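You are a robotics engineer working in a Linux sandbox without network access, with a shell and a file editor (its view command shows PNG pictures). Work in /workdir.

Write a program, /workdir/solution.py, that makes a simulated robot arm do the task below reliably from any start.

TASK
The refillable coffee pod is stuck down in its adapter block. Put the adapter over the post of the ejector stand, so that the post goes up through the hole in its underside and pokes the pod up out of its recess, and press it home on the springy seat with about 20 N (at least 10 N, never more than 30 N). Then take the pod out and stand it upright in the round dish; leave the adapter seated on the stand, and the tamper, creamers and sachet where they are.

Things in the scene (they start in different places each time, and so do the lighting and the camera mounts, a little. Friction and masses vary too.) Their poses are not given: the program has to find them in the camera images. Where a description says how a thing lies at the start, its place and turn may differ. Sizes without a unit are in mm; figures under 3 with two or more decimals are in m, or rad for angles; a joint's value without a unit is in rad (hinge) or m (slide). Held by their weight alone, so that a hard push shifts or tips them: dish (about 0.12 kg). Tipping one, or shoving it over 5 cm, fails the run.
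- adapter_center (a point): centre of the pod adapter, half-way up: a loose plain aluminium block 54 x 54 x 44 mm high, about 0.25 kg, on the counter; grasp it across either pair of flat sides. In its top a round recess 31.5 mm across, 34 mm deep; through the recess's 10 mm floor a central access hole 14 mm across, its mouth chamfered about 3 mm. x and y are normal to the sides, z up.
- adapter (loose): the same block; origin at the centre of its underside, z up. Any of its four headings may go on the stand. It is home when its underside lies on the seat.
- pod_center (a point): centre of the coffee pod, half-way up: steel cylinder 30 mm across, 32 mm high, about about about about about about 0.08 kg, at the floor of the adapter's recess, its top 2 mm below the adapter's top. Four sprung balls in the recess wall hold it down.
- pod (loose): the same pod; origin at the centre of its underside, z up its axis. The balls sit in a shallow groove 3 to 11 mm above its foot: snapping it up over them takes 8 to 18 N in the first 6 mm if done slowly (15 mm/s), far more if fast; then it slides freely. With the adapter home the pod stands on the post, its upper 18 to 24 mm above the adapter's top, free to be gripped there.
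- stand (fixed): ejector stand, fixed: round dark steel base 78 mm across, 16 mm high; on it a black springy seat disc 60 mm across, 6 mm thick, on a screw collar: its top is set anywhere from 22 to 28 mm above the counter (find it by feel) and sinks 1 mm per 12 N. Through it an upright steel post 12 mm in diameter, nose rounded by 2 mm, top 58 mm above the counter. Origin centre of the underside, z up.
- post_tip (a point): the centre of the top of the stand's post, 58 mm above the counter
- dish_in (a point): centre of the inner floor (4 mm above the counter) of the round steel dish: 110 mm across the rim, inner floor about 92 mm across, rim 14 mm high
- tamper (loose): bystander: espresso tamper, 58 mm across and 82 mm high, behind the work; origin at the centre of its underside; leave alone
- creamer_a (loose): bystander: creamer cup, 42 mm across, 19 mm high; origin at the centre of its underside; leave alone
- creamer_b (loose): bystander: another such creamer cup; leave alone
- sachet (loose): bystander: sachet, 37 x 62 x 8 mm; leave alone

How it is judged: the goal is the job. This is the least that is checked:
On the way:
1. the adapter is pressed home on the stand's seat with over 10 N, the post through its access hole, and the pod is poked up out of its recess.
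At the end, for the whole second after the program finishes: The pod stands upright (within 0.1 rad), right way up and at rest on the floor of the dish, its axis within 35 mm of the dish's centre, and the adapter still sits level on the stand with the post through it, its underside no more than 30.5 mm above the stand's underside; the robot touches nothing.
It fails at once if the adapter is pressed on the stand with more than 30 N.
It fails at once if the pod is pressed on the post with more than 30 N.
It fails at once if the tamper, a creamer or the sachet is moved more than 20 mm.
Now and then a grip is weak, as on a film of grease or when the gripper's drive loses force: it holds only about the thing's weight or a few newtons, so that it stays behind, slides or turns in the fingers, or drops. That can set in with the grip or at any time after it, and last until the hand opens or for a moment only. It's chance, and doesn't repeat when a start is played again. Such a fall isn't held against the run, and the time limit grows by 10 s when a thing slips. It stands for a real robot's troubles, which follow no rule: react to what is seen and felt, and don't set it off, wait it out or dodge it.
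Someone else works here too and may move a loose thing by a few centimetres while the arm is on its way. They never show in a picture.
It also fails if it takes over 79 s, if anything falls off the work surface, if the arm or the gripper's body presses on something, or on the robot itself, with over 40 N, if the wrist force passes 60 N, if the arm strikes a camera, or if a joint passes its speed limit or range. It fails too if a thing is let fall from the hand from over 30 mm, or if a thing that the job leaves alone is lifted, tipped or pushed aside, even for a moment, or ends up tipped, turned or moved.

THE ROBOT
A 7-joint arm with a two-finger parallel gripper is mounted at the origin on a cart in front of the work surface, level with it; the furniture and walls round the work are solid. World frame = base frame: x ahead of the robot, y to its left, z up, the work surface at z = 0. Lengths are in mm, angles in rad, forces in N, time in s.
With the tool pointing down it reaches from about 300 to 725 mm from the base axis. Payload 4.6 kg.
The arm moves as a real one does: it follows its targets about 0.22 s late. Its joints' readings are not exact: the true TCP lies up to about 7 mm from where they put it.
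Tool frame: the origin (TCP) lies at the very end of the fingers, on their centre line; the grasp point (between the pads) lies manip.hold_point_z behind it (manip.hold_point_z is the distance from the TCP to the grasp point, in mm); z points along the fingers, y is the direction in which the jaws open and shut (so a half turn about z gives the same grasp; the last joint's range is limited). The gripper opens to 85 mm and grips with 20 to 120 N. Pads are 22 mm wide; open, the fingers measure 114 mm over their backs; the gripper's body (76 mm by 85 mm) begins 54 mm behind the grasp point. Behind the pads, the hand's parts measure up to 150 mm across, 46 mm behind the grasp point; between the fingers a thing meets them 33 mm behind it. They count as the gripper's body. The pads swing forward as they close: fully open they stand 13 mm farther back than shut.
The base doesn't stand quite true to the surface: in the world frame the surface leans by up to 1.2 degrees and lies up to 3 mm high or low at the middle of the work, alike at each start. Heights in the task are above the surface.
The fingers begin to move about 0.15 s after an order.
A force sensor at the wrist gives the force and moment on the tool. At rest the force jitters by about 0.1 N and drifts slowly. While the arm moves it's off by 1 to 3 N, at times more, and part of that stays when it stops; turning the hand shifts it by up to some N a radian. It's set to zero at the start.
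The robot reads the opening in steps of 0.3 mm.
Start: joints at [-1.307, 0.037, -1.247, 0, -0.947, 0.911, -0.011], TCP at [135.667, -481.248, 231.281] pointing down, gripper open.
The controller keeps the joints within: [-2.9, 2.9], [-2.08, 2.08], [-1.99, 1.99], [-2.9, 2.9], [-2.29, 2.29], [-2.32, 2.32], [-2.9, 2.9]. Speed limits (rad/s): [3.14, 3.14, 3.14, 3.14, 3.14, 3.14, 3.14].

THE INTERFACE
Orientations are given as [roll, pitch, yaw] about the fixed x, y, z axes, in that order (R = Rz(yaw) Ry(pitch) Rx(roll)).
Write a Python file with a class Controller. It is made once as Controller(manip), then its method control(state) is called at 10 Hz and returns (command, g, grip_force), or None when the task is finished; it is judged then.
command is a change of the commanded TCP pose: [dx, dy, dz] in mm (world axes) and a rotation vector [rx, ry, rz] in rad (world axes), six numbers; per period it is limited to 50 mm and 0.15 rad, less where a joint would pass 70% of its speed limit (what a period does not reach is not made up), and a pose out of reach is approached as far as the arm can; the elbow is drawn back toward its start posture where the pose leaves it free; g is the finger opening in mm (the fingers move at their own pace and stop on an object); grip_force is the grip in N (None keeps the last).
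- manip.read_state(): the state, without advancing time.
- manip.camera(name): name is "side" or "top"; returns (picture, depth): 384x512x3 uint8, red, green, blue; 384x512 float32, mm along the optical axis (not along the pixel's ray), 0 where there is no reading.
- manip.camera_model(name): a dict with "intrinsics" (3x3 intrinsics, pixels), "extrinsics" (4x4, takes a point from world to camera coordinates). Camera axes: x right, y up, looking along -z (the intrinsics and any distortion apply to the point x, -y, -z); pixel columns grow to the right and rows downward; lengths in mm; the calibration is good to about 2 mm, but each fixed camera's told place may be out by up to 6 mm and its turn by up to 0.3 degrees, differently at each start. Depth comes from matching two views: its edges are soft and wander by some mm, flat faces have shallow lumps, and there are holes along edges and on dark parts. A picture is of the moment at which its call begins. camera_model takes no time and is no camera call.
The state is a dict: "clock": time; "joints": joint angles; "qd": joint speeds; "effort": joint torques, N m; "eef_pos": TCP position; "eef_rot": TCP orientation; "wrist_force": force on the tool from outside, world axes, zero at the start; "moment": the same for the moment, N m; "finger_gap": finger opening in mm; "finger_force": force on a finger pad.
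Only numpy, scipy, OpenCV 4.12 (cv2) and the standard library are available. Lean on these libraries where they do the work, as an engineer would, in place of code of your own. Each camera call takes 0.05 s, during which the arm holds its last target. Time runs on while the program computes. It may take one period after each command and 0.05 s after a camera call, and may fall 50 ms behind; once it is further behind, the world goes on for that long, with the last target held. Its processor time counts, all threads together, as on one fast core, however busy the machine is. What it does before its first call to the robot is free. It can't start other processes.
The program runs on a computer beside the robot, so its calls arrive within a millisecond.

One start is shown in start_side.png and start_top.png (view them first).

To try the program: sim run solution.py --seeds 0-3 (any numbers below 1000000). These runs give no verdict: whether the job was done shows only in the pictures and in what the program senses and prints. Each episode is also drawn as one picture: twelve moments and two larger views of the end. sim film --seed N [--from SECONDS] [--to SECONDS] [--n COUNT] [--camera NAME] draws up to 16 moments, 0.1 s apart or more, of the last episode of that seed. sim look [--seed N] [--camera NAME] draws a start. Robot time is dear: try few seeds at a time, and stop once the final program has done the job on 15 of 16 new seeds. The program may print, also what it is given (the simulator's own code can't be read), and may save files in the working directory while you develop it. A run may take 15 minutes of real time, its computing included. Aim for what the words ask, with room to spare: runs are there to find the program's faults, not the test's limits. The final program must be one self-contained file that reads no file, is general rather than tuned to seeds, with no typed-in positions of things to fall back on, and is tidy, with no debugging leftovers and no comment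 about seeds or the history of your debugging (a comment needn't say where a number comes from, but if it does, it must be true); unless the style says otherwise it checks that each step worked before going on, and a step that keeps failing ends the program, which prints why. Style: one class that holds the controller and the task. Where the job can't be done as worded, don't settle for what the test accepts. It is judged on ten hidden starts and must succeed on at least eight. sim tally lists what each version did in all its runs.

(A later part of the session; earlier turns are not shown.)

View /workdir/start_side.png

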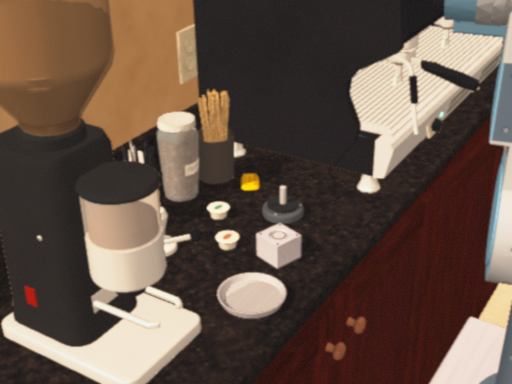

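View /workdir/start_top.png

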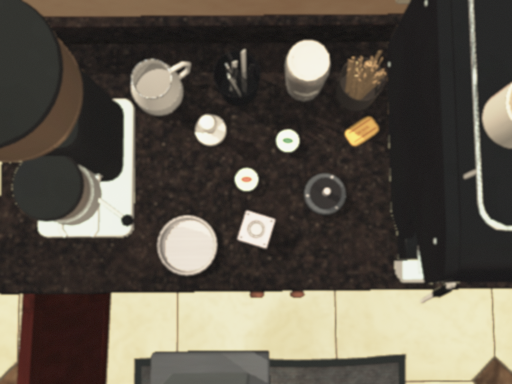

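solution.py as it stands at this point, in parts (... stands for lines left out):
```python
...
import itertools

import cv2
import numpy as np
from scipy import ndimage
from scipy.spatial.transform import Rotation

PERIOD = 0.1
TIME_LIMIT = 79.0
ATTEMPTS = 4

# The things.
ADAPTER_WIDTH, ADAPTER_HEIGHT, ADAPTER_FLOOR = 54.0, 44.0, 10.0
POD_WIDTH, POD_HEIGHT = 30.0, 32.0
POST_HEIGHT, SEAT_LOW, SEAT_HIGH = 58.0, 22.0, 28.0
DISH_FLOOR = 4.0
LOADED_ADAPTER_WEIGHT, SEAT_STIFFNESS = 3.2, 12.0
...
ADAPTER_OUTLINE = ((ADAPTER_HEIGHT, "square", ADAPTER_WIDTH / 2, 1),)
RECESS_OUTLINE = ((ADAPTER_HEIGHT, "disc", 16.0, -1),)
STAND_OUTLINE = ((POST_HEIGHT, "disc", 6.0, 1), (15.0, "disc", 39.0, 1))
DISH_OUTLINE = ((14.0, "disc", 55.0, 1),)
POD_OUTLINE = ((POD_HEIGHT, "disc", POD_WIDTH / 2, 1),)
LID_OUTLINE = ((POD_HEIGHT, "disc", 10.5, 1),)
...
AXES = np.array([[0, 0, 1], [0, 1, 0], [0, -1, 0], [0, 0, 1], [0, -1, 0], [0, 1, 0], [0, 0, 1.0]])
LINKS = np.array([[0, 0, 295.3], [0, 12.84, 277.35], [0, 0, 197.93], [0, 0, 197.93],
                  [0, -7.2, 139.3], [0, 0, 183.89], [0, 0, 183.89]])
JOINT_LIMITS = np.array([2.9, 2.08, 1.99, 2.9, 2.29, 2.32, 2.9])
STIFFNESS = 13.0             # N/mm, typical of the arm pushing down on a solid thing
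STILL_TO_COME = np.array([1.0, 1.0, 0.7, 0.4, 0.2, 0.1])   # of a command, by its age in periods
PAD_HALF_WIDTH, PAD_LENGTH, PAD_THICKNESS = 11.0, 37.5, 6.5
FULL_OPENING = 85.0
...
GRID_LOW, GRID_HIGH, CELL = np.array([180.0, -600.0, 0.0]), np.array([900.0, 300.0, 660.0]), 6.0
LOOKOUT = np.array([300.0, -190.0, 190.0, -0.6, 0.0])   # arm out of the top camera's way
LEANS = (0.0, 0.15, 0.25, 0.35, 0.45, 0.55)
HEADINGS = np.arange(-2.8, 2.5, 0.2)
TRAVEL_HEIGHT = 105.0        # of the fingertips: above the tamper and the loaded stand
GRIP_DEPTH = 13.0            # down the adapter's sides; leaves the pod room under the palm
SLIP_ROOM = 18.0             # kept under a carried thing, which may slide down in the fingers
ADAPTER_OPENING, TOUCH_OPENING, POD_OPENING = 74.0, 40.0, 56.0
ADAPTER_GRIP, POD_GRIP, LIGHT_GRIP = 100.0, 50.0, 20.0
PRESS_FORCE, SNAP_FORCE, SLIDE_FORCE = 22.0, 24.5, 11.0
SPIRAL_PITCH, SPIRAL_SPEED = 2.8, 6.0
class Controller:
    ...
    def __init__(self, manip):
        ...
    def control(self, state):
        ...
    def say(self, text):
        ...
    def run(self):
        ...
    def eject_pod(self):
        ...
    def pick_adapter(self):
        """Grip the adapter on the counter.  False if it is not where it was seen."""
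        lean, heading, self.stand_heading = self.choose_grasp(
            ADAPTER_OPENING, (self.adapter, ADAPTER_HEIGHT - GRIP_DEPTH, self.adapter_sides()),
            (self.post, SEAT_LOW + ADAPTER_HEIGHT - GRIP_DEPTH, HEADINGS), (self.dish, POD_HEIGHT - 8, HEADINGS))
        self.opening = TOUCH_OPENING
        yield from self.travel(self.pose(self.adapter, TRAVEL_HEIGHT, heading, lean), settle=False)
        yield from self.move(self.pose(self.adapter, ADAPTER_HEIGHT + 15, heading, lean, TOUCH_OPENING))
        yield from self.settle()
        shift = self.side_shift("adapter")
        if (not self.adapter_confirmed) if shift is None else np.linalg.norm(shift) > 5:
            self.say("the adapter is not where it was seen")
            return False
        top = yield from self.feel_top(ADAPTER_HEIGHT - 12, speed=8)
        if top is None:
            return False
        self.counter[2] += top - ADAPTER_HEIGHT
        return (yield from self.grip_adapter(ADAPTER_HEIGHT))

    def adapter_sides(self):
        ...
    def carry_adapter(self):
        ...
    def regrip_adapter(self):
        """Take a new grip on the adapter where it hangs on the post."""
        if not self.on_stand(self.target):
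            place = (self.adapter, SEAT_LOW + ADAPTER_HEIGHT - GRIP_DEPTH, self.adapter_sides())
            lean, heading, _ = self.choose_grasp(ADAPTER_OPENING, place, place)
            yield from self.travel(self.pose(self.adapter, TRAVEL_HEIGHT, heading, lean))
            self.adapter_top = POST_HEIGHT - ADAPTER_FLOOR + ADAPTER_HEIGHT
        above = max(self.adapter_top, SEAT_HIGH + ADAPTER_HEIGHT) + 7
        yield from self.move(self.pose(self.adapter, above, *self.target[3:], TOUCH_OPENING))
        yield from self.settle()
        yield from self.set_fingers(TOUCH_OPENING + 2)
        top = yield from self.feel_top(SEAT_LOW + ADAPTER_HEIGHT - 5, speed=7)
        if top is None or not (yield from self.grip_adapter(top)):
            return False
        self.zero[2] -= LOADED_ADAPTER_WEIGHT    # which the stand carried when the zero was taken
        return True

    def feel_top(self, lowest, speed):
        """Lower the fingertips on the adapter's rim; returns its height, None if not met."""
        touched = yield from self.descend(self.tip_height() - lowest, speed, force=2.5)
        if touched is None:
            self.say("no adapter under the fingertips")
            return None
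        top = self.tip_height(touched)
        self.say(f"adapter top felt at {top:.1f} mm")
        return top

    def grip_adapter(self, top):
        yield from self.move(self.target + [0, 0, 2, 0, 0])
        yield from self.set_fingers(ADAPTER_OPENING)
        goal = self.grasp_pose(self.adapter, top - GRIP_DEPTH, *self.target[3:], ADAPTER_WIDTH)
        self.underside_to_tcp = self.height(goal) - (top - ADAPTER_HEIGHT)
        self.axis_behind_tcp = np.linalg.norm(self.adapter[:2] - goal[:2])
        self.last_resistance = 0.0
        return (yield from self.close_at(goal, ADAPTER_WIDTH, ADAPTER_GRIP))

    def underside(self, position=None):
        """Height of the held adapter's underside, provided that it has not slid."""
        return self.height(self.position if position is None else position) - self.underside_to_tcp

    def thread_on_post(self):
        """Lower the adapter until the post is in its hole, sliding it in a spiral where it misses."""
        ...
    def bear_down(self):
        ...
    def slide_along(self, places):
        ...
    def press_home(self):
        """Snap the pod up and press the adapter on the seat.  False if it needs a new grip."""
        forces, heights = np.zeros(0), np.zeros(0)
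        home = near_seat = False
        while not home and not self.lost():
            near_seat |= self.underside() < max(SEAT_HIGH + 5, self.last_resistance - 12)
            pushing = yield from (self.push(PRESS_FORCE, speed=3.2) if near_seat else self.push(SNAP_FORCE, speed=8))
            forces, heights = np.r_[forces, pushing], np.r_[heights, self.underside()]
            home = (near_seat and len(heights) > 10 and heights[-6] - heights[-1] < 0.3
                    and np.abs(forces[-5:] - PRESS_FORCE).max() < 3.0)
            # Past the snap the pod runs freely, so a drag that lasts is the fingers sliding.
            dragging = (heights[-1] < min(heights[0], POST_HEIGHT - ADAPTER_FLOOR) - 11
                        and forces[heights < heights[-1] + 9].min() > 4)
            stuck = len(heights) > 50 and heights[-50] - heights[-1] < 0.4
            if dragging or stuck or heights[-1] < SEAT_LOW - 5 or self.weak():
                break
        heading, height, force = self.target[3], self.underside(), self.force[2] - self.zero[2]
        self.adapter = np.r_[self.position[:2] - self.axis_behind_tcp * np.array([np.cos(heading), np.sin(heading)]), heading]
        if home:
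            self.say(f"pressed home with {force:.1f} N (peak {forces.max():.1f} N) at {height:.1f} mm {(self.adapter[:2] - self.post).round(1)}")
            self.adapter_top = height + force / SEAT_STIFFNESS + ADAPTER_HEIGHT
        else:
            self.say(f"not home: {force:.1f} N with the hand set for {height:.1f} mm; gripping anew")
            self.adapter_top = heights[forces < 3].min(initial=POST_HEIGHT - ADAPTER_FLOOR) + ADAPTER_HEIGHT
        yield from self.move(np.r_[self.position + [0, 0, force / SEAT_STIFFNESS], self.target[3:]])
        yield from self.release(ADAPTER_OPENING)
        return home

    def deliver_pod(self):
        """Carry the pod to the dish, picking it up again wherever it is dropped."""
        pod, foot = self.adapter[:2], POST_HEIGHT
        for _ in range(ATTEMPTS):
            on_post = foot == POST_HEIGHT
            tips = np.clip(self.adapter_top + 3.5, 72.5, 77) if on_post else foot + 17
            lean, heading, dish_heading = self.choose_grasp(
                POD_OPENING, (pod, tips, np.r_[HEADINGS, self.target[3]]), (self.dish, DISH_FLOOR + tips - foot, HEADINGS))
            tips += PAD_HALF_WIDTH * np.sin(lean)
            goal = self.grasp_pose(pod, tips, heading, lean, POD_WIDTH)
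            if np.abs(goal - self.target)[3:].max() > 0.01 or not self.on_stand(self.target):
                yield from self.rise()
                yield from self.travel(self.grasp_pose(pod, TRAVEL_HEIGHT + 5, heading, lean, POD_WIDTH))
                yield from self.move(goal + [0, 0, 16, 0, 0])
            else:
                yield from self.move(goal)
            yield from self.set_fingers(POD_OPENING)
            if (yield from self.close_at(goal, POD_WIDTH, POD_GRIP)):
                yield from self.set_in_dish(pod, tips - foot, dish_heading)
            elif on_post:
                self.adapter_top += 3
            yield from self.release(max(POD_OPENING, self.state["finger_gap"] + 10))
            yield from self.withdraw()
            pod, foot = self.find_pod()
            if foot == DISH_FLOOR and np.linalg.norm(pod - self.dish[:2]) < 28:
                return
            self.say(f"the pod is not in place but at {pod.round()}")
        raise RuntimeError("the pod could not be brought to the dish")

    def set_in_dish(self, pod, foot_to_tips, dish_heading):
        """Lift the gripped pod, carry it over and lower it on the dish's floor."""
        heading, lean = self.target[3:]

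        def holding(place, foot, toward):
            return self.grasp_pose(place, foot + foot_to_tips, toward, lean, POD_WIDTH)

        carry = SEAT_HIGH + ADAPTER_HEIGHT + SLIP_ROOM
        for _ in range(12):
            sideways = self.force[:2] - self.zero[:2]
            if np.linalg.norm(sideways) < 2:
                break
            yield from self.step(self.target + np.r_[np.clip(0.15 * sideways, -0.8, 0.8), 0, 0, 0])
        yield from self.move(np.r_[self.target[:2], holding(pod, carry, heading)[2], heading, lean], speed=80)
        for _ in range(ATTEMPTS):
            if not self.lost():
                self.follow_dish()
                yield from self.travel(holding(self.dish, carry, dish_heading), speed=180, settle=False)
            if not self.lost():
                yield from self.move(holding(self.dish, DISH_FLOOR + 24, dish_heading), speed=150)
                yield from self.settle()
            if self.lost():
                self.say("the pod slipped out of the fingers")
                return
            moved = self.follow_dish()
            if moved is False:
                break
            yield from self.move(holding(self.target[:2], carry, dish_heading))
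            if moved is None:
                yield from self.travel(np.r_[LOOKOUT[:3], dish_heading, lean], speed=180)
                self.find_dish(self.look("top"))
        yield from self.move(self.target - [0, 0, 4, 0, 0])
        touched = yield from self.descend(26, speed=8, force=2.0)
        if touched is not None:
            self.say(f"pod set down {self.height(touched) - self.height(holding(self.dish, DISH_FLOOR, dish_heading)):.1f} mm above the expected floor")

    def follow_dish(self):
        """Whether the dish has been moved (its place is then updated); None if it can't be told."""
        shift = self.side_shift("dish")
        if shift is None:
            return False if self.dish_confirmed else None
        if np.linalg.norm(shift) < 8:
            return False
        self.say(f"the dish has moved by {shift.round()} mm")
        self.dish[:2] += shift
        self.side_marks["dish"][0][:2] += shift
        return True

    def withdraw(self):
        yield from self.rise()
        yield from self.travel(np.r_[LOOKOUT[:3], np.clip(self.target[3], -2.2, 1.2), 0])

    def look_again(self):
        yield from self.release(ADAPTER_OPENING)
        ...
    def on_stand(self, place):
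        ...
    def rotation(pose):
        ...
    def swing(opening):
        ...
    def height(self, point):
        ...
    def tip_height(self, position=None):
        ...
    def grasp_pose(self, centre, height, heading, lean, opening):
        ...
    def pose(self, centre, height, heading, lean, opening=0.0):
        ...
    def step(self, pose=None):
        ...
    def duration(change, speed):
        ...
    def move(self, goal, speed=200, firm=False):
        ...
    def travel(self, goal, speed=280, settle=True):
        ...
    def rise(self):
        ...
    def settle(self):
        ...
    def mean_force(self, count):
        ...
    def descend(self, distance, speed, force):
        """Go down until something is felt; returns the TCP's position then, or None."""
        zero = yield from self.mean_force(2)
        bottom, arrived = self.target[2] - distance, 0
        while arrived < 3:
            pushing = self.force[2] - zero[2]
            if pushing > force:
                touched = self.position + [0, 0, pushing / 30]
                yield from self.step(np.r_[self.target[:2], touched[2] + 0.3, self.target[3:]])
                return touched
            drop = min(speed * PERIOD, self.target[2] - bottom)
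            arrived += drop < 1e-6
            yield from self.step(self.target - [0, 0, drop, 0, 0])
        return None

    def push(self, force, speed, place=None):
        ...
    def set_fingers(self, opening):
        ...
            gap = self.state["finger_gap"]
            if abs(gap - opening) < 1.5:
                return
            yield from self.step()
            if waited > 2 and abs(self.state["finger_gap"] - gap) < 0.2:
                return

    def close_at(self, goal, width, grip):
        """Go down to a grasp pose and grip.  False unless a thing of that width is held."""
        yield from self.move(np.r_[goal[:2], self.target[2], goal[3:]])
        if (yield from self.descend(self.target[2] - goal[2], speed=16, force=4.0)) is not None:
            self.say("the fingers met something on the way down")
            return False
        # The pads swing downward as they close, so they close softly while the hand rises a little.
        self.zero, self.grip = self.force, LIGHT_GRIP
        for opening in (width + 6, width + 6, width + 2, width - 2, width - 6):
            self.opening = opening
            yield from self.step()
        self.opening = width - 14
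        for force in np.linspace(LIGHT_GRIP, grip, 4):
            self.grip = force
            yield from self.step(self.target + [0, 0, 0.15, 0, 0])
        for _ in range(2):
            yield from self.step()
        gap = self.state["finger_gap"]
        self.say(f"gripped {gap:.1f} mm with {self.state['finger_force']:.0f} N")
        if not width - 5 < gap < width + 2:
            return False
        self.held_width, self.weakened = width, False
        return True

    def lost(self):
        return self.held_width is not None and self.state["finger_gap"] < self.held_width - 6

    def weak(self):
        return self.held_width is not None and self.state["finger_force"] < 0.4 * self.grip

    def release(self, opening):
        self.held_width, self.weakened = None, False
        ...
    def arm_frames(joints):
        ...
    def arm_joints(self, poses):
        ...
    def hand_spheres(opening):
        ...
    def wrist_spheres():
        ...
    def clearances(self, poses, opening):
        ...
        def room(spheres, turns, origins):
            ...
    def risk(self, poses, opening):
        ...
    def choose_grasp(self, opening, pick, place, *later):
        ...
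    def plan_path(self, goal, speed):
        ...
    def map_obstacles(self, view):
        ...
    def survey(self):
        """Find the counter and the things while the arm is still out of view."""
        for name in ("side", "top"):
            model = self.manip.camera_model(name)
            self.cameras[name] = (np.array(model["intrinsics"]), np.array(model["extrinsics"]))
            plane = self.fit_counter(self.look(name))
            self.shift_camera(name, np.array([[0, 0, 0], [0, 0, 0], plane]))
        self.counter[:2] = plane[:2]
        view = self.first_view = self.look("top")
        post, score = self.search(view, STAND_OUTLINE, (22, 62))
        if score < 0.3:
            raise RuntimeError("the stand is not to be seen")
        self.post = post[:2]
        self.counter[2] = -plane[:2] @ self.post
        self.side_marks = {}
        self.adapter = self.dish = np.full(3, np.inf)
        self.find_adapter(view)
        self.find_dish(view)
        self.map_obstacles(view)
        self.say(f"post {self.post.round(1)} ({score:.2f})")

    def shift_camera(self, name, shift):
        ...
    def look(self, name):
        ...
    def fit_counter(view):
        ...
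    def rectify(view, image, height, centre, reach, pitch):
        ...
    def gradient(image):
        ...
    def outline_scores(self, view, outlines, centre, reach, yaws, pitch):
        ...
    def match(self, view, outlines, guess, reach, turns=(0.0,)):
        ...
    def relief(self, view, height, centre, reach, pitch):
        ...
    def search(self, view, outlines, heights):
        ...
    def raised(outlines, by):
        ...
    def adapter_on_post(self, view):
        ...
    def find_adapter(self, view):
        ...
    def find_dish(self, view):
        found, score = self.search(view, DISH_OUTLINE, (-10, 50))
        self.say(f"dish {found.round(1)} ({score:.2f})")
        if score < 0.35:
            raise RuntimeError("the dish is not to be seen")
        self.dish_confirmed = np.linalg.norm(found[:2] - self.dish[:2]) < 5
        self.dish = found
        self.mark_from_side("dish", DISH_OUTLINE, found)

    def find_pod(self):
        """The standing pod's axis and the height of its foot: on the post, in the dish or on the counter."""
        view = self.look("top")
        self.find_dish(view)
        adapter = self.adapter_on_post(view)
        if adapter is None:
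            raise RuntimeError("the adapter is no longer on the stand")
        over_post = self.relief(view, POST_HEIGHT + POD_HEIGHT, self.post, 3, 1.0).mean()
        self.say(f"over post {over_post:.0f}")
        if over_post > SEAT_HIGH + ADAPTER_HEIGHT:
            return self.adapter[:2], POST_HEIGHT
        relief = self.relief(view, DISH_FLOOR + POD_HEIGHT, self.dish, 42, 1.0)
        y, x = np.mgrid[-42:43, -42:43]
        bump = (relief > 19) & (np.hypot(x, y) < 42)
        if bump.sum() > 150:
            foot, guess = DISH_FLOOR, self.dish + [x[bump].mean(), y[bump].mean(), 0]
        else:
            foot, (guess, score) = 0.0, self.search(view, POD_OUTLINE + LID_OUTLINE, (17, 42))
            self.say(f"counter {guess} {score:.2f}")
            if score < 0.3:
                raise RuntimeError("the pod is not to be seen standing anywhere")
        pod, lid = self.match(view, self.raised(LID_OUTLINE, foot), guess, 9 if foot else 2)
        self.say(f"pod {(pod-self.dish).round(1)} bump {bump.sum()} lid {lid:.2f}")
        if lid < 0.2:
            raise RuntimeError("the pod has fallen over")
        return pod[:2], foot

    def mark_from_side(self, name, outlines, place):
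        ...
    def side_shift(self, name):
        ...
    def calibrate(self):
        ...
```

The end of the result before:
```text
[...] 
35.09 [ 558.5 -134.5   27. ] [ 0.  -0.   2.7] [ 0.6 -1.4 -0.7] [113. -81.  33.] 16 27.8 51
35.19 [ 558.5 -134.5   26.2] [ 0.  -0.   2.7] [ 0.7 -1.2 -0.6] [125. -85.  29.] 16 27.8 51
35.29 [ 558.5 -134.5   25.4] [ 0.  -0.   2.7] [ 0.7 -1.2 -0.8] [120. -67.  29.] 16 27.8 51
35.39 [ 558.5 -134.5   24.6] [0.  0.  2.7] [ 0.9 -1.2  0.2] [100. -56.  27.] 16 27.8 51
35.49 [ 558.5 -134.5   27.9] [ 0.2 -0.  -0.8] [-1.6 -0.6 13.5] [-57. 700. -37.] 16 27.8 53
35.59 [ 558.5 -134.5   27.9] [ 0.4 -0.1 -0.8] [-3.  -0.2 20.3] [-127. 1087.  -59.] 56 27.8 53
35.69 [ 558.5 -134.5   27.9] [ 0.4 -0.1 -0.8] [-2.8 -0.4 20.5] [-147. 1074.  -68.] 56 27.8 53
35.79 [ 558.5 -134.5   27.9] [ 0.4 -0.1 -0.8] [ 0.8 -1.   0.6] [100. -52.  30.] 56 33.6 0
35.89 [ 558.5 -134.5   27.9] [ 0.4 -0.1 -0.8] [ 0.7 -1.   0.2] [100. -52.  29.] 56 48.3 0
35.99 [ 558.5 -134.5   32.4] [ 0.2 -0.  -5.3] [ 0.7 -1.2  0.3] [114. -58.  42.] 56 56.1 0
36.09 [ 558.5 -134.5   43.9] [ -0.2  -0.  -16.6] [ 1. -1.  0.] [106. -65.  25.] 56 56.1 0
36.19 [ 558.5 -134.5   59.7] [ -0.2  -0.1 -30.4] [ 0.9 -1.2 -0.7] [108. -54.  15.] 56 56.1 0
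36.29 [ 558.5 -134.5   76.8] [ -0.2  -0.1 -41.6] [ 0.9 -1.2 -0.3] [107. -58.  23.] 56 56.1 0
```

```bash
cd /workdir; python3 - <<'E'
exec(open('ed.py').read())
between("    def close_at(","    def lost(",'''    def close_at(self, goal, width, grip):
        """Go down to a grasp pose and grip.  False unless a thing of that width is held firmly."""
        wide = self.opening
        for _ in range(ATTEMPTS):
            yield from self.move(np.r_[goal[:2], self.target[2], goal[3:]])
            if (yield from self.descend(self.target[2] - goal[2], speed=16, force=4.0)) is not None:
                self.say("the fingers met something on the way down")
                return False
            self.zero, self.gripped_at = self.force, None
            # The pads swing downward as they close, so they close slowly while the hand rises.
            for opening, force in zip(width + np.array([6, 6, 4, 2.5, 1.5, 0.5, -0.5, -2, -4, -14, -14, -14]),
                                      np.clip(grip * (np.arange(12) - 5) / 4, LIGHT_GRIP, grip)):
                self.opening, self.grip = opening, force
                yield from self.step(self.target + [0, 0, 0.4 * (width - 5 < opening < width + 3), 0, 0])
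                if self.gripped_at is None and self.state["finger_force"] > 1:
                    self.gripped_at = self.position
            if self.gripped_at is None or not width - 5 < self.state["finger_gap"] < width + 2:
                self.say(f"the fingers closed to {self.state['finger_gap']:.0f} mm, not on {width:.0f} mm")
                return False
            self.held_width = width
            if not self.weak():
                return True
            self.say("the grip is weak: gripping anew")
            yield from self.release(wide)
        return False

''')
between("        self.underside_to_tcp = self.height(goal)","    def underside(",'''        if not (yield from self.close_at(goal, ADAPTER_WIDTH, ADAPTER_GRIP)):
            return False
        self.underside_to_tcp = self.height(self.gripped_at) - (top - ADAPTER_HEIGHT)
        self.axis_behind_tcp = np.linalg.norm(self.adapter[:2] - goal[:2])
        self.last_resistance = 0.0
        return True

''')
rep("top - GRIP_DEPTH, *self.target[3:], ADAPTER_WIDTH)","top - GRIP_DEPTH - 0.5, *self.target[3:], ADAPTER_WIDTH)")
rep("touched[2] + 0.3","touched[2] + 1.2")
rep("        yield from self.move(self.target + [0, 0, 2, 0, 0])\n        yield from self.set_fingers(ADAPTER","        yield from self.move(self.target + [0, 0, 1, 0, 0])\n        yield from self.set_fingers(ADAPTER")
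rep("ADAPTER_HEIGHT - 5, speed=7","ADAPTER_HEIGHT - 5, speed=6")
rep("if (not self.adapter_confirmed) if shift is None else np.linalg.norm(shift) > 5:","if not self.adapter_confirmed and (shift is None or np.linalg.norm(shift) > 5):")
rep('''        pod, foot = self.adapter[:2], POST_HEIGHT
''','''        pod, foot = self.adapter[:2], POST_HEIGHT
        if self.follow_dish() is None:
            yield from self.withdraw()
            self.find_dish(self.look("top"))
''')
between("        for _ in range(ATTEMPTS):\n            if not self.lost():","    def withdraw",'''        for _ in range(ATTEMPTS):
            if not self.lost():
                yield from self.travel(holding(self.dish, carry, dish_heading), speed=180, settle=False)
            if not self.lost():
                yield from self.move(holding(self.dish, DISH_FLOOR + SLIP_ROOM + 6, dish_heading), speed=150)
                yield from self.settle()
            if self.lost():
                self.say("the pod slipped out of the fingers")
                return
            if not self.follow_dish():
                break
            yield from self.move(self.target + [0, 0, carry - DISH_FLOOR - SLIP_ROOM - 6, 0, 0])
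        yield from self.move(self.target - [0, 0, 6, 0, 0])
        if (yield from self.descend(SLIP_ROOM + 6, speed=8, force=2.0)) is None:
            self.say("the dish's floor was not felt")

    def follow_dish(self):
        """Whether the dish has been moved (its place is then updated); None if it can't be told."""
        shift = self.side_shift("dish")
        if shift is None:
            return None
        if np.linalg.norm(shift) < 8:
            return False
        self.say(f"the dish has been moved by {np.linalg.norm(shift):.0f} mm")
        self.dish[:2] += shift
        self.side_marks["dish"][0][:2] += shift
        return True

''')
rep('''        self.dish_confirmed = np.linalg.norm(found[:2] - self.dish[:2]) < 5
''','')
rep("self.adapter = self.dish = np.full(3, np.inf)","self.adapter = np.full(3, np.inf)")
import re
for pat in ('self.say\\(f"on post score','self.say\\(f"adapter \\{found','self.say\\(f"dish \\{found','self.say\\(f"over post','self.say\\(f"counter ','self.say\\(f"pod \\{','self.say\\(f"side ','self.say\\(f"post ','self.say\\(f"adapter top felt','self.say\\(f"the top camera is off','self.say\\(f"lean '):
    s,n=re.subn(r' *'+pat+r'.*\n','',s);assert n
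rep('''        top = self.tip_height(touched)
        return top''','''        return self.tip_height(touched)''')
rep(''' at {height:.1f} mm {(self.adapter[:2] - self.post).round(1)}")''',''' at a height of {height:.1f} mm")''')
rep("if lid < 0.2:","if lid < 0.3:")
rep("TIME_LIMIT = 79.0\n","")
rep('''self.say(f"the pod is not in place but at {pod.round()}")''','''self.say(f"the pod is not in place but at {pod.round()}: trying again")''')
save()
E
cat solution.py
```

```text
"""Eject a coffee pod from its adapter on the ejector stand and stand it in the dish.

Things are found by matching their outlines in the top camera, which is first
aligned with the arm by a look at the finger pads.  Heights are found by touch.

A pose is [x, y, z, heading, lean]: the TCP, the direction toward which the
fingers slant, and their angle from the vertical.  The jaw axis is always level.
Leaning keeps the bulky wrist clear of the furniture beside the work.
Units are mm, rad, N and s; "height" means above the counter.
"""
import itertools

import cv2
import numpy as np
from scipy import ndimage
from scipy.spatial.transform import Rotation

PERIOD = 0.1
ATTEMPTS = 4

# The things.
ADAPTER_WIDTH, ADAPTER_HEIGHT, ADAPTER_FLOOR = 54.0, 44.0, 10.0
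POD_WIDTH, POD_HEIGHT = 30.0, 32.0
POST_HEIGHT, SEAT_LOW, SEAT_HIGH = 58.0, 22.0, 28.0
DISH_FLOOR = 4.0
LOADED_ADAPTER_WEIGHT, SEAT_STIFFNESS = 3.2, 12.0
# Outlines seen from above: height, shape, half size, +1 if brighter inside.
ADAPTER_OUTLINE = ((ADAPTER_HEIGHT, "square", ADAPTER_WIDTH / 2, 1),)
RECESS_OUTLINE = ((ADAPTER_HEIGHT, "disc", 16.0, -1),)
STAND_OUTLINE = ((POST_HEIGHT, "disc", 6.0, 1), (15.0, "disc", 39.0, 1))
DISH_OUTLINE = ((14.0, "disc", 55.0, 1),)
POD_OUTLINE = ((POD_HEIGHT, "disc", POD_WIDTH / 2, 1),)
LID_OUTLINE = ((POD_HEIGHT, "disc", 10.5, 1),)

# The arm: joint axes, and the offset from each joint to the next.
AXES = np.array([[0, 0, 1], [0, 1, 0], [0, -1, 0], [0, 0, 1], [0, -1, 0], [0, 1, 0], [0, 0, 1.0]])
LINKS = np.array([[0, 0, 295.3], [0, 12.84, 277.35], [0, 0, 197.93], [0, 0, 197.93],
                  [0, -7.2, 139.3], [0, 0, 183.89], [0, 0, 183.89]])
JOINT_LIMITS = np.array([2.9, 2.08, 1.99, 2.9, 2.29, 2.32, 2.9])
STIFFNESS = 13.0             # N/mm, typical of the arm pushing down on a solid thing
STILL_TO_COME = np.array([1.0, 1.0, 0.7, 0.4, 0.2, 0.1])   # of a command, by its age in periods
PAD_HALF_WIDTH, PAD_LENGTH, PAD_THICKNESS = 11.0, 37.5, 6.5
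FULL_OPENING = 85.0

# The plan.
GRID_LOW, GRID_HIGH, CELL = np.array([180.0, -600.0, 0.0]), np.array([900.0, 300.0, 660.0]), 6.0
LOOKOUT = np.array([300.0, -190.0, 190.0, -0.6, 0.0])   # arm out of the top camera's way
LEANS = (0.0, 0.15, 0.25, 0.35, 0.45, 0.55)
HEADINGS = np.arange(-2.8, 2.5, 0.2)
TRAVEL_HEIGHT = 105.0        # of the fingertips: above the tamper and the loaded stand
GRIP_DEPTH = 13.0            # down the adapter's sides; leaves the pod room under the palm
SLIP_ROOM = 18.0             # kept under a carried thing, which may slide down in the fingers
ADAPTER_OPENING, TOUCH_OPENING, POD_OPENING = 74.0, 40.0, 56.0
ADAPTER_GRIP, POD_GRIP, LIGHT_GRIP = 100.0, 50.0, 20.0
PRESS_FORCE, SNAP_FORCE, SLIDE_FORCE = 22.0, 24.5, 11.0
SPIRAL_PITCH, SPIRAL_SPEED = 2.8, 6.0


class Controller:
    """Runs the task as a generator that yields one command per control period."""

    def __init__(self, manip):
        cv2.setNumThreads(1)
        self.manip = manip
        self.opening, self.grip = FULL_OPENING, ADAPTER_GRIP
        self.target = None
        self.cameras = {}            # name: (intrinsics, counter-to-camera transform)
        self.counter = np.zeros(3)   # the arm's z of the counter is counter @ [x, y, 1]
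        self.held_width = None
        self.weakened = False        # whether the present grip has given way at any time
        self.descents = np.zeros(len(STILL_TO_COME))   # the latest downward commands, newest first
        self.steps = self.run()

    def control(self, state):
        self.state = state
        self.position = np.array(state["eef_pos"], float)
        self.force = np.array(state["wrist_force"], float)
        if self.target is None:
            self.target = np.r_[self.position, state["eef_rot"][2], 0.0]
            self.rest_joints = np.array(state["joints"], float)
        self.weakened |= self.weak()
        try:
            command = next(self.steps)
        except StopIteration:
            return None
        except RuntimeError as reason:
            self.say(f"giving up: {reason}")
            return None
        self.descents = np.r_[-command[2], self.descents[:-1]]
        return command, self.opening, self.grip

    def say(self, text):
        print(f"{self.state['clock']:5.1f} s  {text}")

    # ------------------------------------------------------------------ the task

    def run(self):
        self.survey()
        yield from self.travel(LOOKOUT + [0, -90, 20, -0.4, 0], settle=False)
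        yield from self.calibrate()
        yield from self.eject_pod()
        yield from self.deliver_pod()
        self.say("done: the pod stands in the dish and the adapter sits on the stand")

    def eject_pod(self):
        """Bring the adapter to the stand and press it home, gripping anew after a slip."""
        for _ in range(ATTEMPTS + 1):
            if self.on_stand(self.adapter):
                ready = yield from self.regrip_adapter()
            else:
                ready = (yield from self.pick_adapter()) and (yield from self.carry_adapter())
            if not ready:
                yield from self.look_again()
            elif (yield from self.press_home()):
                return
        raise RuntimeError("the adapter could not be pressed home")

    def pick_adapter(self):
        """Grip the adapter on the counter.  False if it is not where it was seen."""
        lean, heading, self.stand_heading = self.choose_grasp(
            ADAPTER_OPENING, (self.adapter, ADAPTER_HEIGHT - GRIP_DEPTH, self.adapter_sides()),
            (self.post, SEAT_LOW + ADAPTER_HEIGHT - GRIP_DEPTH, HEADINGS), (self.dish, POD_HEIGHT - 8, HEADINGS))
        self.opening = TOUCH_OPENING
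        yield from self.travel(self.pose(self.adapter, TRAVEL_HEIGHT, heading, lean), settle=False)
        yield from self.move(self.pose(self.adapter, ADAPTER_HEIGHT + 15, heading, lean, TOUCH_OPENING))
        yield from self.settle()
        shift = self.side_shift("adapter")
        if not self.adapter_confirmed and (shift is None or np.linalg.norm(shift) > 5):
            self.say("the adapter is not where it was seen")
            return False
        top = yield from self.feel_top(ADAPTER_HEIGHT - 12, speed=8)
        if top is None:
            return False
        self.counter[2] += top - ADAPTER_HEIGHT
        return (yield from self.grip_adapter(ADAPTER_HEIGHT))

    def adapter_sides(self):
        return (self.adapter[2] + np.arange(4) * np.pi / 2 + np.pi) % (2 * np.pi) - np.pi

    def carry_adapter(self):
        """Take the gripped adapter to the stand and thread it on the post.  False if it needs picking anew."""
        heading, lean = self.target[3:]
        tips = POST_HEIGHT + SLIP_ROOM + ADAPTER_HEIGHT - GRIP_DEPTH
        over_counter = self.grasp_pose(self.adapter, tips, heading, lean, ADAPTER_WIDTH)
        yield from self.move(over_counter, speed=120, firm=True)
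        if not self.weakened:
            yield from self.travel(self.grasp_pose(self.post, tips, self.stand_heading, lean, ADAPTER_WIDTH), speed=200)
            if not self.weakened and (yield from self.thread_on_post()):
                return True
            if not self.lost():
                yield from self.move(np.r_[self.target[:2], max(self.target[2], over_counter[2]), self.target[3:]])
                yield from self.travel(over_counter, speed=200)
        if not self.lost():
            self.say("the hold on the adapter is poor: setting it down")
            yield from self.move(self.target - [0, 0, max(self.underside(self.target) - SLIP_ROOM - 2, 0), 0, 0])
            yield from self.settle()
            yield from self.descend(self.underside(self.target) + 2, speed=10, force=5.0)
        else:
            self.say("the adapter slipped out of the fingers")
        return False

    def regrip_adapter(self):
        """Take a new grip on the adapter where it hangs on the post."""
        if not self.on_stand(self.target):
            place = (self.adapter, SEAT_LOW + ADAPTER_HEIGHT - GRIP_DEPTH, self.adapter_sides())
            lean, heading, _ = self.choose_grasp(ADAPTER_OPENING, place, place)
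            yield from self.travel(self.pose(self.adapter, TRAVEL_HEIGHT, heading, lean))
            self.adapter_top = POST_HEIGHT - ADAPTER_FLOOR + ADAPTER_HEIGHT
        above = max(self.adapter_top, SEAT_HIGH + ADAPTER_HEIGHT) + 7
        yield from self.move(self.pose(self.adapter, above, *self.target[3:], TOUCH_OPENING))
        yield from self.settle()
        yield from self.set_fingers(TOUCH_OPENING + 2)
        top = yield from self.feel_top(SEAT_LOW + ADAPTER_HEIGHT - 5, speed=6)
        if top is None or not (yield from self.grip_adapter(top)):
            return False
        self.zero[2] -= LOADED_ADAPTER_WEIGHT    # which the stand carried when the zero was taken
        return True

    def feel_top(self, lowest, speed):
        """Lower the fingertips on the adapter's rim; returns its height, None if not met."""
        touched = yield from self.descend(self.tip_height() - lowest, speed, force=2.5)
        if touched is None:
            self.say("no adapter under the fingertips")
            return None
        return self.tip_height(touched)

    def grip_adapter(self, top):
        yield from self.move(self.target + [0, 0, 1, 0, 0])
        yield from self.set_fingers(ADAPTER_OPENING)
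        goal = self.grasp_pose(self.adapter, top - GRIP_DEPTH - 0.5, *self.target[3:], ADAPTER_WIDTH)
        if not (yield from self.close_at(goal, ADAPTER_WIDTH, ADAPTER_GRIP)):
            return False
        self.underside_to_tcp = self.height(self.gripped_at) - (top - ADAPTER_HEIGHT)
        self.axis_behind_tcp = np.linalg.norm(self.adapter[:2] - goal[:2])
        self.last_resistance = 0.0
        return True

    def underside(self, position=None):
        """Height of the held adapter's underside, provided that it has not slid."""
        return self.height(self.position if position is None else position) - self.underside_to_tcp

    def thread_on_post(self):
        """Lower the adapter until the post is in its hole, sliding it in a spiral where it misses."""
        self.zero = yield from self.mean_force(3)
        angles = np.sqrt(4 * np.pi / SPIRAL_PITCH * np.arange(3, 110, SPIRAL_SPEED * PERIOD))
        spiral = iter(self.target[:2] + (SPIRAL_PITCH / (2 * np.pi) * angles * [np.cos(angles), np.sin(angles)]).T)
        while not (yield from self.bear_down()):
            if self.lost() or self.underside() > POST_HEIGHT + 4:
                return False
            self.say(f"resting on the post at {self.underside():.1f} mm: feeling for the hole")
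            if not (yield from self.slide_along(spiral)):
                return False
        return True

    def bear_down(self):
        """Push down; True once the post is in the hole, False if the adapter stays on top of it.

        The push is enough to move the pod, which is met early if the adapter hangs low in the fingers.
        """
        heights = []
        while self.underside() > POST_HEIGHT - ADAPTER_FLOOR + 1:
            pushing = yield from self.push(SNAP_FORCE - 2, speed=10 if self.underside() > POST_HEIGHT + 8 else 6)
            heights.append(self.underside() if pushing > SNAP_FORCE - 6 else np.inf)
            if self.lost() or (len(heights) > 6 and max(heights[-6:]) < self.underside() + 0.2):
                return False
        return True

    def slide_along(self, places):
        """Slide the adapter over the post's top; True when it dips, False when the places run out."""
        heights = [self.underside()] * 10
        for place in places:
            yield from self.push(SLIDE_FORCE, speed=4, place=place)
            heights.append(self.underside())
            if self.lost():
                return False
            if heights[-1] < np.median(heights[-10:]) - 0.4 or np.linalg.norm(self.force[:2] - self.zero[:2]) > 15:
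                yield from self.push(SLIDE_FORCE, speed=4, place=self.position[:2])
                return True
        return False

    def press_home(self):
        """Snap the pod up and press the adapter on the seat.  False if it needs a new grip."""
        forces, heights = np.zeros(0), np.zeros(0)
        home = near_seat = False
        while not home and not self.lost():
            near_seat |= self.underside() < max(SEAT_HIGH + 5, self.last_resistance - 12)
            pushing = yield from (self.push(PRESS_FORCE, speed=3.2) if near_seat else self.push(SNAP_FORCE, speed=8))
            forces, heights = np.r_[forces, pushing], np.r_[heights, self.underside()]
            home = (near_seat and len(heights) > 10 and heights[-6] - heights[-1] < 0.3
                    and np.abs(forces[-5:] - PRESS_FORCE).max() < 3.0)
            # Past the snap the pod runs freely, so a drag that lasts is the fingers sliding.
            dragging = (heights[-1] < min(heights[0], POST_HEIGHT - ADAPTER_FLOOR) - 11
                        and forces[heights < heights[-1] + 9].min() > 4)
            stuck = len(heights) > 50 and heights[-50] - heights[-1] < 0.4
            if dragging or stuck or heights[-1] < SEAT_LOW - 5 or self.weak():
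                break
        heading, height, force = self.target[3], self.underside(), self.force[2] - self.zero[2]
        self.adapter = np.r_[self.position[:2] - self.axis_behind_tcp * np.array([np.cos(heading), np.sin(heading)]), heading]
        if home:
            self.say(f"pressed home with {force:.1f} N (peak {forces.max():.1f} N) at a height of {height:.1f} mm")
            self.adapter_top = height + force / SEAT_STIFFNESS + ADAPTER_HEIGHT
        else:
            self.say(f"not home: {force:.1f} N with the hand set for {height:.1f} mm; gripping anew")
            self.adapter_top = heights[forces < 3].min(initial=POST_HEIGHT - ADAPTER_FLOOR) + ADAPTER_HEIGHT
        yield from self.move(np.r_[self.position + [0, 0, force / SEAT_STIFFNESS], self.target[3:]])
        yield from self.release(ADAPTER_OPENING)
        return home

    def deliver_pod(self):
        """Carry the pod to the dish, picking it up again wherever it is dropped."""
        pod, foot = self.adapter[:2], POST_HEIGHT
        if self.follow_dish() is None:
            yield from self.withdraw()
            self.find_dish(self.look("top"))
        for _ in range(ATTEMPTS):
            on_post = foot == POST_HEIGHT
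            tips = np.clip(self.adapter_top + 3.5, 72.5, 77) if on_post else foot + 17
            lean, heading, dish_heading = self.choose_grasp(
                POD_OPENING, (pod, tips, np.r_[HEADINGS, self.target[3]]), (self.dish, DISH_FLOOR + tips - foot, HEADINGS))
            tips += PAD_HALF_WIDTH * np.sin(lean)
            goal = self.grasp_pose(pod, tips, heading, lean, POD_WIDTH)
            if np.abs(goal - self.target)[3:].max() > 0.01 or not self.on_stand(self.target):
                yield from self.rise()
                yield from self.travel(self.grasp_pose(pod, TRAVEL_HEIGHT + 5, heading, lean, POD_WIDTH))
                yield from self.move(goal + [0, 0, 16, 0, 0])
< truncated lines 286-609 >
....append(self.risk(np.array(poses), opening).reshape(len(LEANS), -1, 3).max(2))
        unsuited = sum(np.minimum(risk.min(1), 1)[:, None, None] for risk in risks[2:])
        leans, first, second = np.meshgrid(LEANS, pick[2], place[2], indexing="ij")
        turning = np.abs(first - self.target[3]) + np.abs(second - first)
        changed = np.abs(first - self.target[3]) + np.abs(leans - self.target[4]) > 0.01
        risk = risks[0][:, :, None] + risks[1][:, None, :]
        best = np.unravel_index(np.argmin(risk + unsuited + 4 * leans ** 2 + 0.15 * turning + 2 * changed), risk.shape)
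        if risk[best] > 25:
            raise RuntimeError("there is no room for the arm at the thing or at its goal")
        return leans[best], first[best], second[best]

    def plan_path(self, goal, speed):
        """The poses to pass: the goal alone, or a detour first where the straight way is tight."""
        start, opening = self.target, max(self.state["finger_gap"], self.opening)
        share = np.linspace(0, 1, 9)[:, None]
        direct = self.risk(start + (goal - start) * np.linspace(0, 1, 17)[:, None], opening)
        if direct.max() < max(direct[0], direct[-1]) + 0.3:
            return [goal]
        middle = (start + goal) / 2
        detours = itertools.product(((0, 0), (-70, 0), (70, 0), (0, 70), (0, -70), (-60, 100), (70, 60)),
                                    ((0, middle[4]), (45, middle[4]), (45, middle[4] / 3)), (0, 0.5, 1))
        vias = np.array([np.r_[middle[:2] + aside, max(start[2], goal[2]) + up, start[3] + (goal - start)[3] * turned, lean]
                         for aside, (up, lean), turned in detours])[:, None]
        ways = np.concatenate([start + (vias - start) * share, vias + (goal - vias) * share], 1)
        risks = self.risk(ways.reshape(-1, 5), opening).reshape(len(vias), -1).max(1)
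        times = np.array([self.duration(via - start, speed) + self.duration(goal - via, speed) for via in vias[:, 0]])
        best = np.argmin(risks + 0.4 * times)
        if min(risks[best], direct.max()) > max(direct[0], direct[-1], 9) + 6:
            raise RuntimeError("there is no free way for the arm")
        if direct.max() + 0.4 * self.duration(goal - start, speed) <= risks[best] + 0.4 * times[best]:
            return [goal]
        return [vias[best, 0], goal]

    def map_obstacles(self, view):
        """Distance from each cell to the nearest tall thing, taken as solid down to the counter."""
        points = view["points"][view["valid"]]
        keep = (points[:, 2] > 52) & (points[:, 0] > 340)
        for centre, radius in ((self.post, 48), (self.adapter[:2], 48)):
            keep &= (np.linalg.norm(points[:, :2] - centre, axis=1) > radius) | (points[:, 2] > 110)
        shape = ((GRID_HIGH - GRID_LOW) / CELL).astype(int)
        cells = np.rint((points[keep, :2] - GRID_LOW[:2]) / CELL).astype(int)
        inside = ((cells >= 0) & (cells < shape[:2])).all(1)
        tops = np.full(shape[:2], -1.0)
        np.maximum.at(tops, tuple(cells[inside].T), points[keep, 2][inside])
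        self.distance = CELL * ndimage.distance_transform_edt(np.arange(shape[2]) * CELL > tops[..., None])

    # ------------------------------------------------------------------ vision

    def survey(self):
        """Find the counter and the things while the arm is still out of view."""
        for name in ("side", "top"):
            model = self.manip.camera_model(name)
            self.cameras[name] = (np.array(model["intrinsics"]), np.array(model["extrinsics"]))
            plane = self.fit_counter(self.look(name))
            self.shift_camera(name, np.array([[0, 0, 0], [0, 0, 0], plane]))
        self.counter[:2] = plane[:2]
        view = self.first_view = self.look("top")
        post, score = self.search(view, STAND_OUTLINE, (22, 62))
        if score < 0.3:
            raise RuntimeError("the stand is not to be seen")
        self.post = post[:2]
        self.counter[2] = -plane[:2] @ self.post
        self.side_marks = {}
        self.adapter = np.full(3, np.inf)
        self.find_adapter(view)
        self.find_dish(view)
        self.map_obstacles(view)

    def shift_camera(self, name, shift):
        """Redefine a camera's frame so that point p means the former p + shift @ [x, y, 1]."""
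        change = np.eye(4)
        change[:3, [0, 1, 3]] += shift
        intrinsics, extrinsics = self.cameras[name]
        self.cameras[name] = (intrinsics, extrinsics @ change)

    def look(self, name):
        picture, depth = self.manip.camera(name)
        depth = cv2.medianBlur(np.asarray(depth, np.float32), 3)
        intrinsics, extrinsics = self.cameras[name]
        rows, columns = np.indices(depth.shape)
        rays = np.dstack([columns, rows, np.ones_like(rows)]) @ np.linalg.inv(intrinsics).T * [1, -1, -1]
        to_counter = np.linalg.inv(extrinsics)
        return {"projection": intrinsics @ np.diag([1, -1, -1]) @ extrinsics[:3],
                "grey": cv2.cvtColor(picture, cv2.COLOR_RGB2GRAY).astype(np.float32),
                "points": (rays * depth[..., None]) @ to_counter[:3, :3].T + to_counter[:3, 3],
                "valid": cv2.erode((depth > 0).astype(np.uint8), np.ones((3, 3))) > 0}

    @staticmethod
    def fit_counter(view):
        points = view["points"][::3, ::3][view["valid"][::3, ::3]]
        points = points[(points[:, 0] > 300) & (np.hypot(*points[:, :2].T) < 850) & (np.abs(points[:, 2]) < 30)]
        terms = np.c_[points[:, :2], np.ones(len(points))]
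        plane = np.array([0, 0, np.median(points[:, 2])])
        for tolerance in (12, 8, 6, 5, 5):
            near = np.abs(terms @ plane - points[:, 2]) < tolerance
            plane = np.linalg.lstsq(terms[near], points[near, 2], rcond=None)[0]
        return plane

    @staticmethod
    def rectify(view, image, height, centre, reach, pitch):
        """The image as a map of the level plane at a height, reach pixels to each side of centre."""
        corner = centre[:2] - reach * pitch
        to_plane = np.array([[pitch, 0, corner[0]], [0, pitch, corner[1]], [0, 0, height], [0, 0, 1]])
        return cv2.warpPerspective(image.astype(np.float32), view["projection"] @ to_plane, (2 * reach + 1,) * 2,
                                   flags=cv2.INTER_CUBIC | cv2.WARP_INVERSE_MAP, borderMode=cv2.BORDER_REPLICATE)

    @staticmethod
    def gradient(image):
        return np.dstack([cv2.Sobel(image, cv2.CV_32F, 1, 0), cv2.Sobel(image, cv2.CV_32F, 0, 1)]) / 8

    def outline_scores(self, view, outlines, centre, reach, yaws, pitch):
        """How well the outlines lie on edges (1 is perfect), indexed by yaw, y and x about centre."""
        total = 0
        for height, shape, size, sign in outlines:
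            extent = int({"disc": size, "square": 1.42 * size, "pads": size + 55}[shape] / pitch) + 4
            grey = self.rectify(view, view["grey"], height, centre, reach + extent, pitch)
            edges = self.gradient(cv2.GaussianBlur(grey, (0, 0), 0.8 / pitch))
            window = np.ones((2 * int(3 / pitch) + 1,) * 2)
            edges /= cv2.dilate(np.linalg.norm(edges, axis=2), window)[..., None] + 2.5 * pitch
            y, x = np.mgrid[-extent:extent + 1, -extent:extent + 1] * pitch
            scores = []
            for yaw in yaws:
                along, across = np.abs(x * np.cos(yaw) + y * np.sin(yaw)), np.abs(y * np.cos(yaw) - x * np.sin(yaw))
                if shape == "disc":
                    outside = np.hypot(x, y) - size
                elif shape == "square":
                    outside = np.maximum(along, across) - size
                else:
                    outside = np.maximum(along - size, np.abs(across - (FULL_OPENING + PAD_THICKNESS) / 2) - PAD_THICKNESS / 2)
                template = self.gradient(np.tanh(-sign * outside / pitch).astype(np.float32))
                template /= np.linalg.norm(template, axis=2).sum()
                scores.append(cv2.matchTemplate(edges, template, cv2.TM_CCORR))
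            total = total + np.array(scores)
        return total / len(outlines)

    def match(self, view, outlines, guess, reach, turns=(0.0,)):
        """Best [x, y, yaw] within reach mm and the given turns of a guess, and its score."""
        yaws = guess[2] + np.asarray(turns)
        scores = self.outline_scores(view, outlines, guess, reach, yaws, 1.0)
        best = np.unravel_index(np.argmax(scores), scores.shape)
        index = np.array(best, float)
        for axis in range(3):
            if 0 < best[axis] < scores.shape[axis] - 1:
                a, b, c = scores[best[:axis] + (slice(best[axis] - 1, best[axis] + 2),) + best[axis + 1:]]
                index[axis] += (a - c) / (2 * (a - 2 * b + c) - 1e-9)
        return np.r_[guess[:2] + index[:0:-1] - reach, np.interp(index[0], np.arange(len(yaws)), yaws)], scores[best]

    def relief(self, view, height, centre, reach, pitch):
        """Smoothed heights from the depth image, as a map like that of rectify."""
        valid = view["valid"].astype(np.float32)
        heights = cv2.blur(view["points"][..., 2] * valid, (7, 7)) / np.maximum(cv2.blur(valid, (7, 7)), 1e-3)
        return self.rectify(view, heights, height, centre, reach, pitch)

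    def search(self, view, outlines, heights):
        """Best match anywhere in reach of the arm where the depth image shows a height in that range."""
        centre, reach, pitch = np.array([550.0, 0.0]), 215, 2.0
        square = outlines[0][1] == "square"
        yaws = np.arange(10) * np.pi / 20 if square else [0.0]
        scores = self.outline_scores(view, outlines, centre, reach, yaws, pitch)
        relief = self.relief(view, outlines[0][0], centre, reach, pitch)
        y, x = np.mgrid[-reach:reach + 1, -reach:reach + 1] * pitch + centre[::-1, None, None]
        scores *= (relief > heights[0]) & (relief < heights[1]) & (np.hypot(x, y) < 770)
        turn, row, column = np.unravel_index(np.argmax(scores), scores.shape)
        guess = np.array([x[row, column], y[row, column], yaws[turn]])
        found, score = self.match(view, outlines, guess, 4, np.linspace(-0.12, 0.12, 9) if square else (0.0,))
        return found, score * (scores.max() > 0)

    @staticmethod
    def raised(outlines, by):
        return tuple((height + by, *rest) for height, *rest in outlines)

    def adapter_on_post(self, view):
        """The adapter's [x, y, yaw] if it is seen on the stand, else None."""
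        found, score = self.match(view, self.raised(ADAPTER_OUTLINE, 36), np.r_[self.post, 0], 8, np.linspace(0, np.pi / 2, 31))
        return found if score > 0.5 else None

    def find_adapter(self, view):
        found, score = self.search(view, ADAPTER_OUTLINE, (30, 58))
        recess = self.match(view, RECESS_OUTLINE, found, 2)[1]
        if score < 0.5 or recess < 0.3:
            found = self.adapter_on_post(view)
            if found is None:
                raise RuntimeError("the adapter is not to be seen standing upright")
        self.adapter_confirmed = np.linalg.norm(found[:2] - self.adapter[:2]) < 3
        self.adapter = found
        self.mark_from_side("adapter", ADAPTER_OUTLINE + RECESS_OUTLINE, found)

    def find_dish(self, view):
        found, score = self.search(view, DISH_OUTLINE, (-10, 50))
        if score < 0.35:
            raise RuntimeError("the dish is not to be seen")
        self.dish = found
        self.mark_from_side("dish", DISH_OUTLINE, found)

    def find_pod(self):
        """The standing pod's axis and the height of its foot: on the post, in the dish or on the counter."""
        view = self.look("top")
        self.find_dish(view)
        adapter = self.adapter_on_post(view)
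        if adapter is None:
            raise RuntimeError("the adapter is no longer on the stand")
        over_post = self.relief(view, POST_HEIGHT + POD_HEIGHT, self.post, 3, 1.0).mean()
        if over_post > SEAT_HIGH + ADAPTER_HEIGHT:
            return self.adapter[:2], POST_HEIGHT
        relief = self.relief(view, DISH_FLOOR + POD_HEIGHT, self.dish, 42, 1.0)
        y, x = np.mgrid[-42:43, -42:43]
        bump = (relief > 19) & (np.hypot(x, y) < 42)
        if bump.sum() > 150:
            foot, guess = DISH_FLOOR, self.dish + [x[bump].mean(), y[bump].mean(), 0]
        else:
            foot, (guess, score) = 0.0, self.search(view, POD_OUTLINE + LID_OUTLINE, (17, 42))
            if score < 0.3:
                raise RuntimeError("the pod is not to be seen standing anywhere")
        pod, lid = self.match(view, self.raised(LID_OUTLINE, foot), guess, 9 if foot else 2)
        if lid < 0.3:
            raise RuntimeError("the pod has fallen over")
        return pod[:2], foot

    def mark_from_side(self, name, outlines, place):
        """Note where the side camera, which the arm does not block, sees a thing."""
        found, score = self.match(self.look("side"), outlines, place, 30)
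        self.side_marks[name] = (found, score, outlines)

    def side_shift(self, name):
        """How far a thing has moved since it was marked; None if the side camera can't tell."""
        mark, first_score, outlines = self.side_marks[name]
        found, score = self.match(self.look("side"), outlines, mark, 70)
        shift = found[:2] - mark[:2]
        return shift if score > (0.18 if np.linalg.norm(shift) < 4 else 0.6 * first_score) else None

    def calibrate(self):
        """Show the open pads to the top camera over dark counter, and align it with the arm."""
        heading, lean = -np.pi / 2, 0.7
        poses = np.array([[x, y, 125, heading, lean] for x in range(450, 600, 15) for y in range(-300, -205, 15)], float)
        side_of_pad = [PAD_HALF_WIDTH, 0, -self.swing(FULL_OPENING) - PAD_LENGTH / 2]
        pads = poses[:, :3] + self.rotation(poses).apply(side_of_pad)
        backdrop = [max(self.rectify(self.first_view, self.first_view["grey"], pad[2], pad[:2] + [x, 0], 8, 3.0).mean()
                        for x in (-46, 46)) for pad in pads]
        order = np.argsort(self.risk(poses, FULL_OPENING) + np.array(backdrop) / 8
                           + np.linalg.norm(poses[:, :2] - poses[:, :2].mean(0), axis=1) / 100)
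        for index in order[:3 * ATTEMPTS:3]:
            yield from self.travel(poses[index])
            pad = self.position + Rotation.from_euler("xyz", self.state["eef_rot"]).apply(side_of_pad)
            outline = ((self.height(pad), "pads", PAD_LENGTH * np.sin(lean) / 2, 1),)
            found, score = self.match(self.look("top"), outline, np.r_[pad[:2], heading], 22)
            error = found[:2] - pad[:2]
            if score > 0.4:
                self.shift_camera("top", np.c_[np.zeros((3, 2)), np.r_[error, 0]])
                self.post -= error
                self.adapter[:2] -= error
                self.dish[:2] -= error
                self.distance = ndimage.shift(self.distance, np.r_[-error / CELL, 0], order=1, mode="nearest")
                return
        raise RuntimeError("the top camera does not see the finger pads")
```

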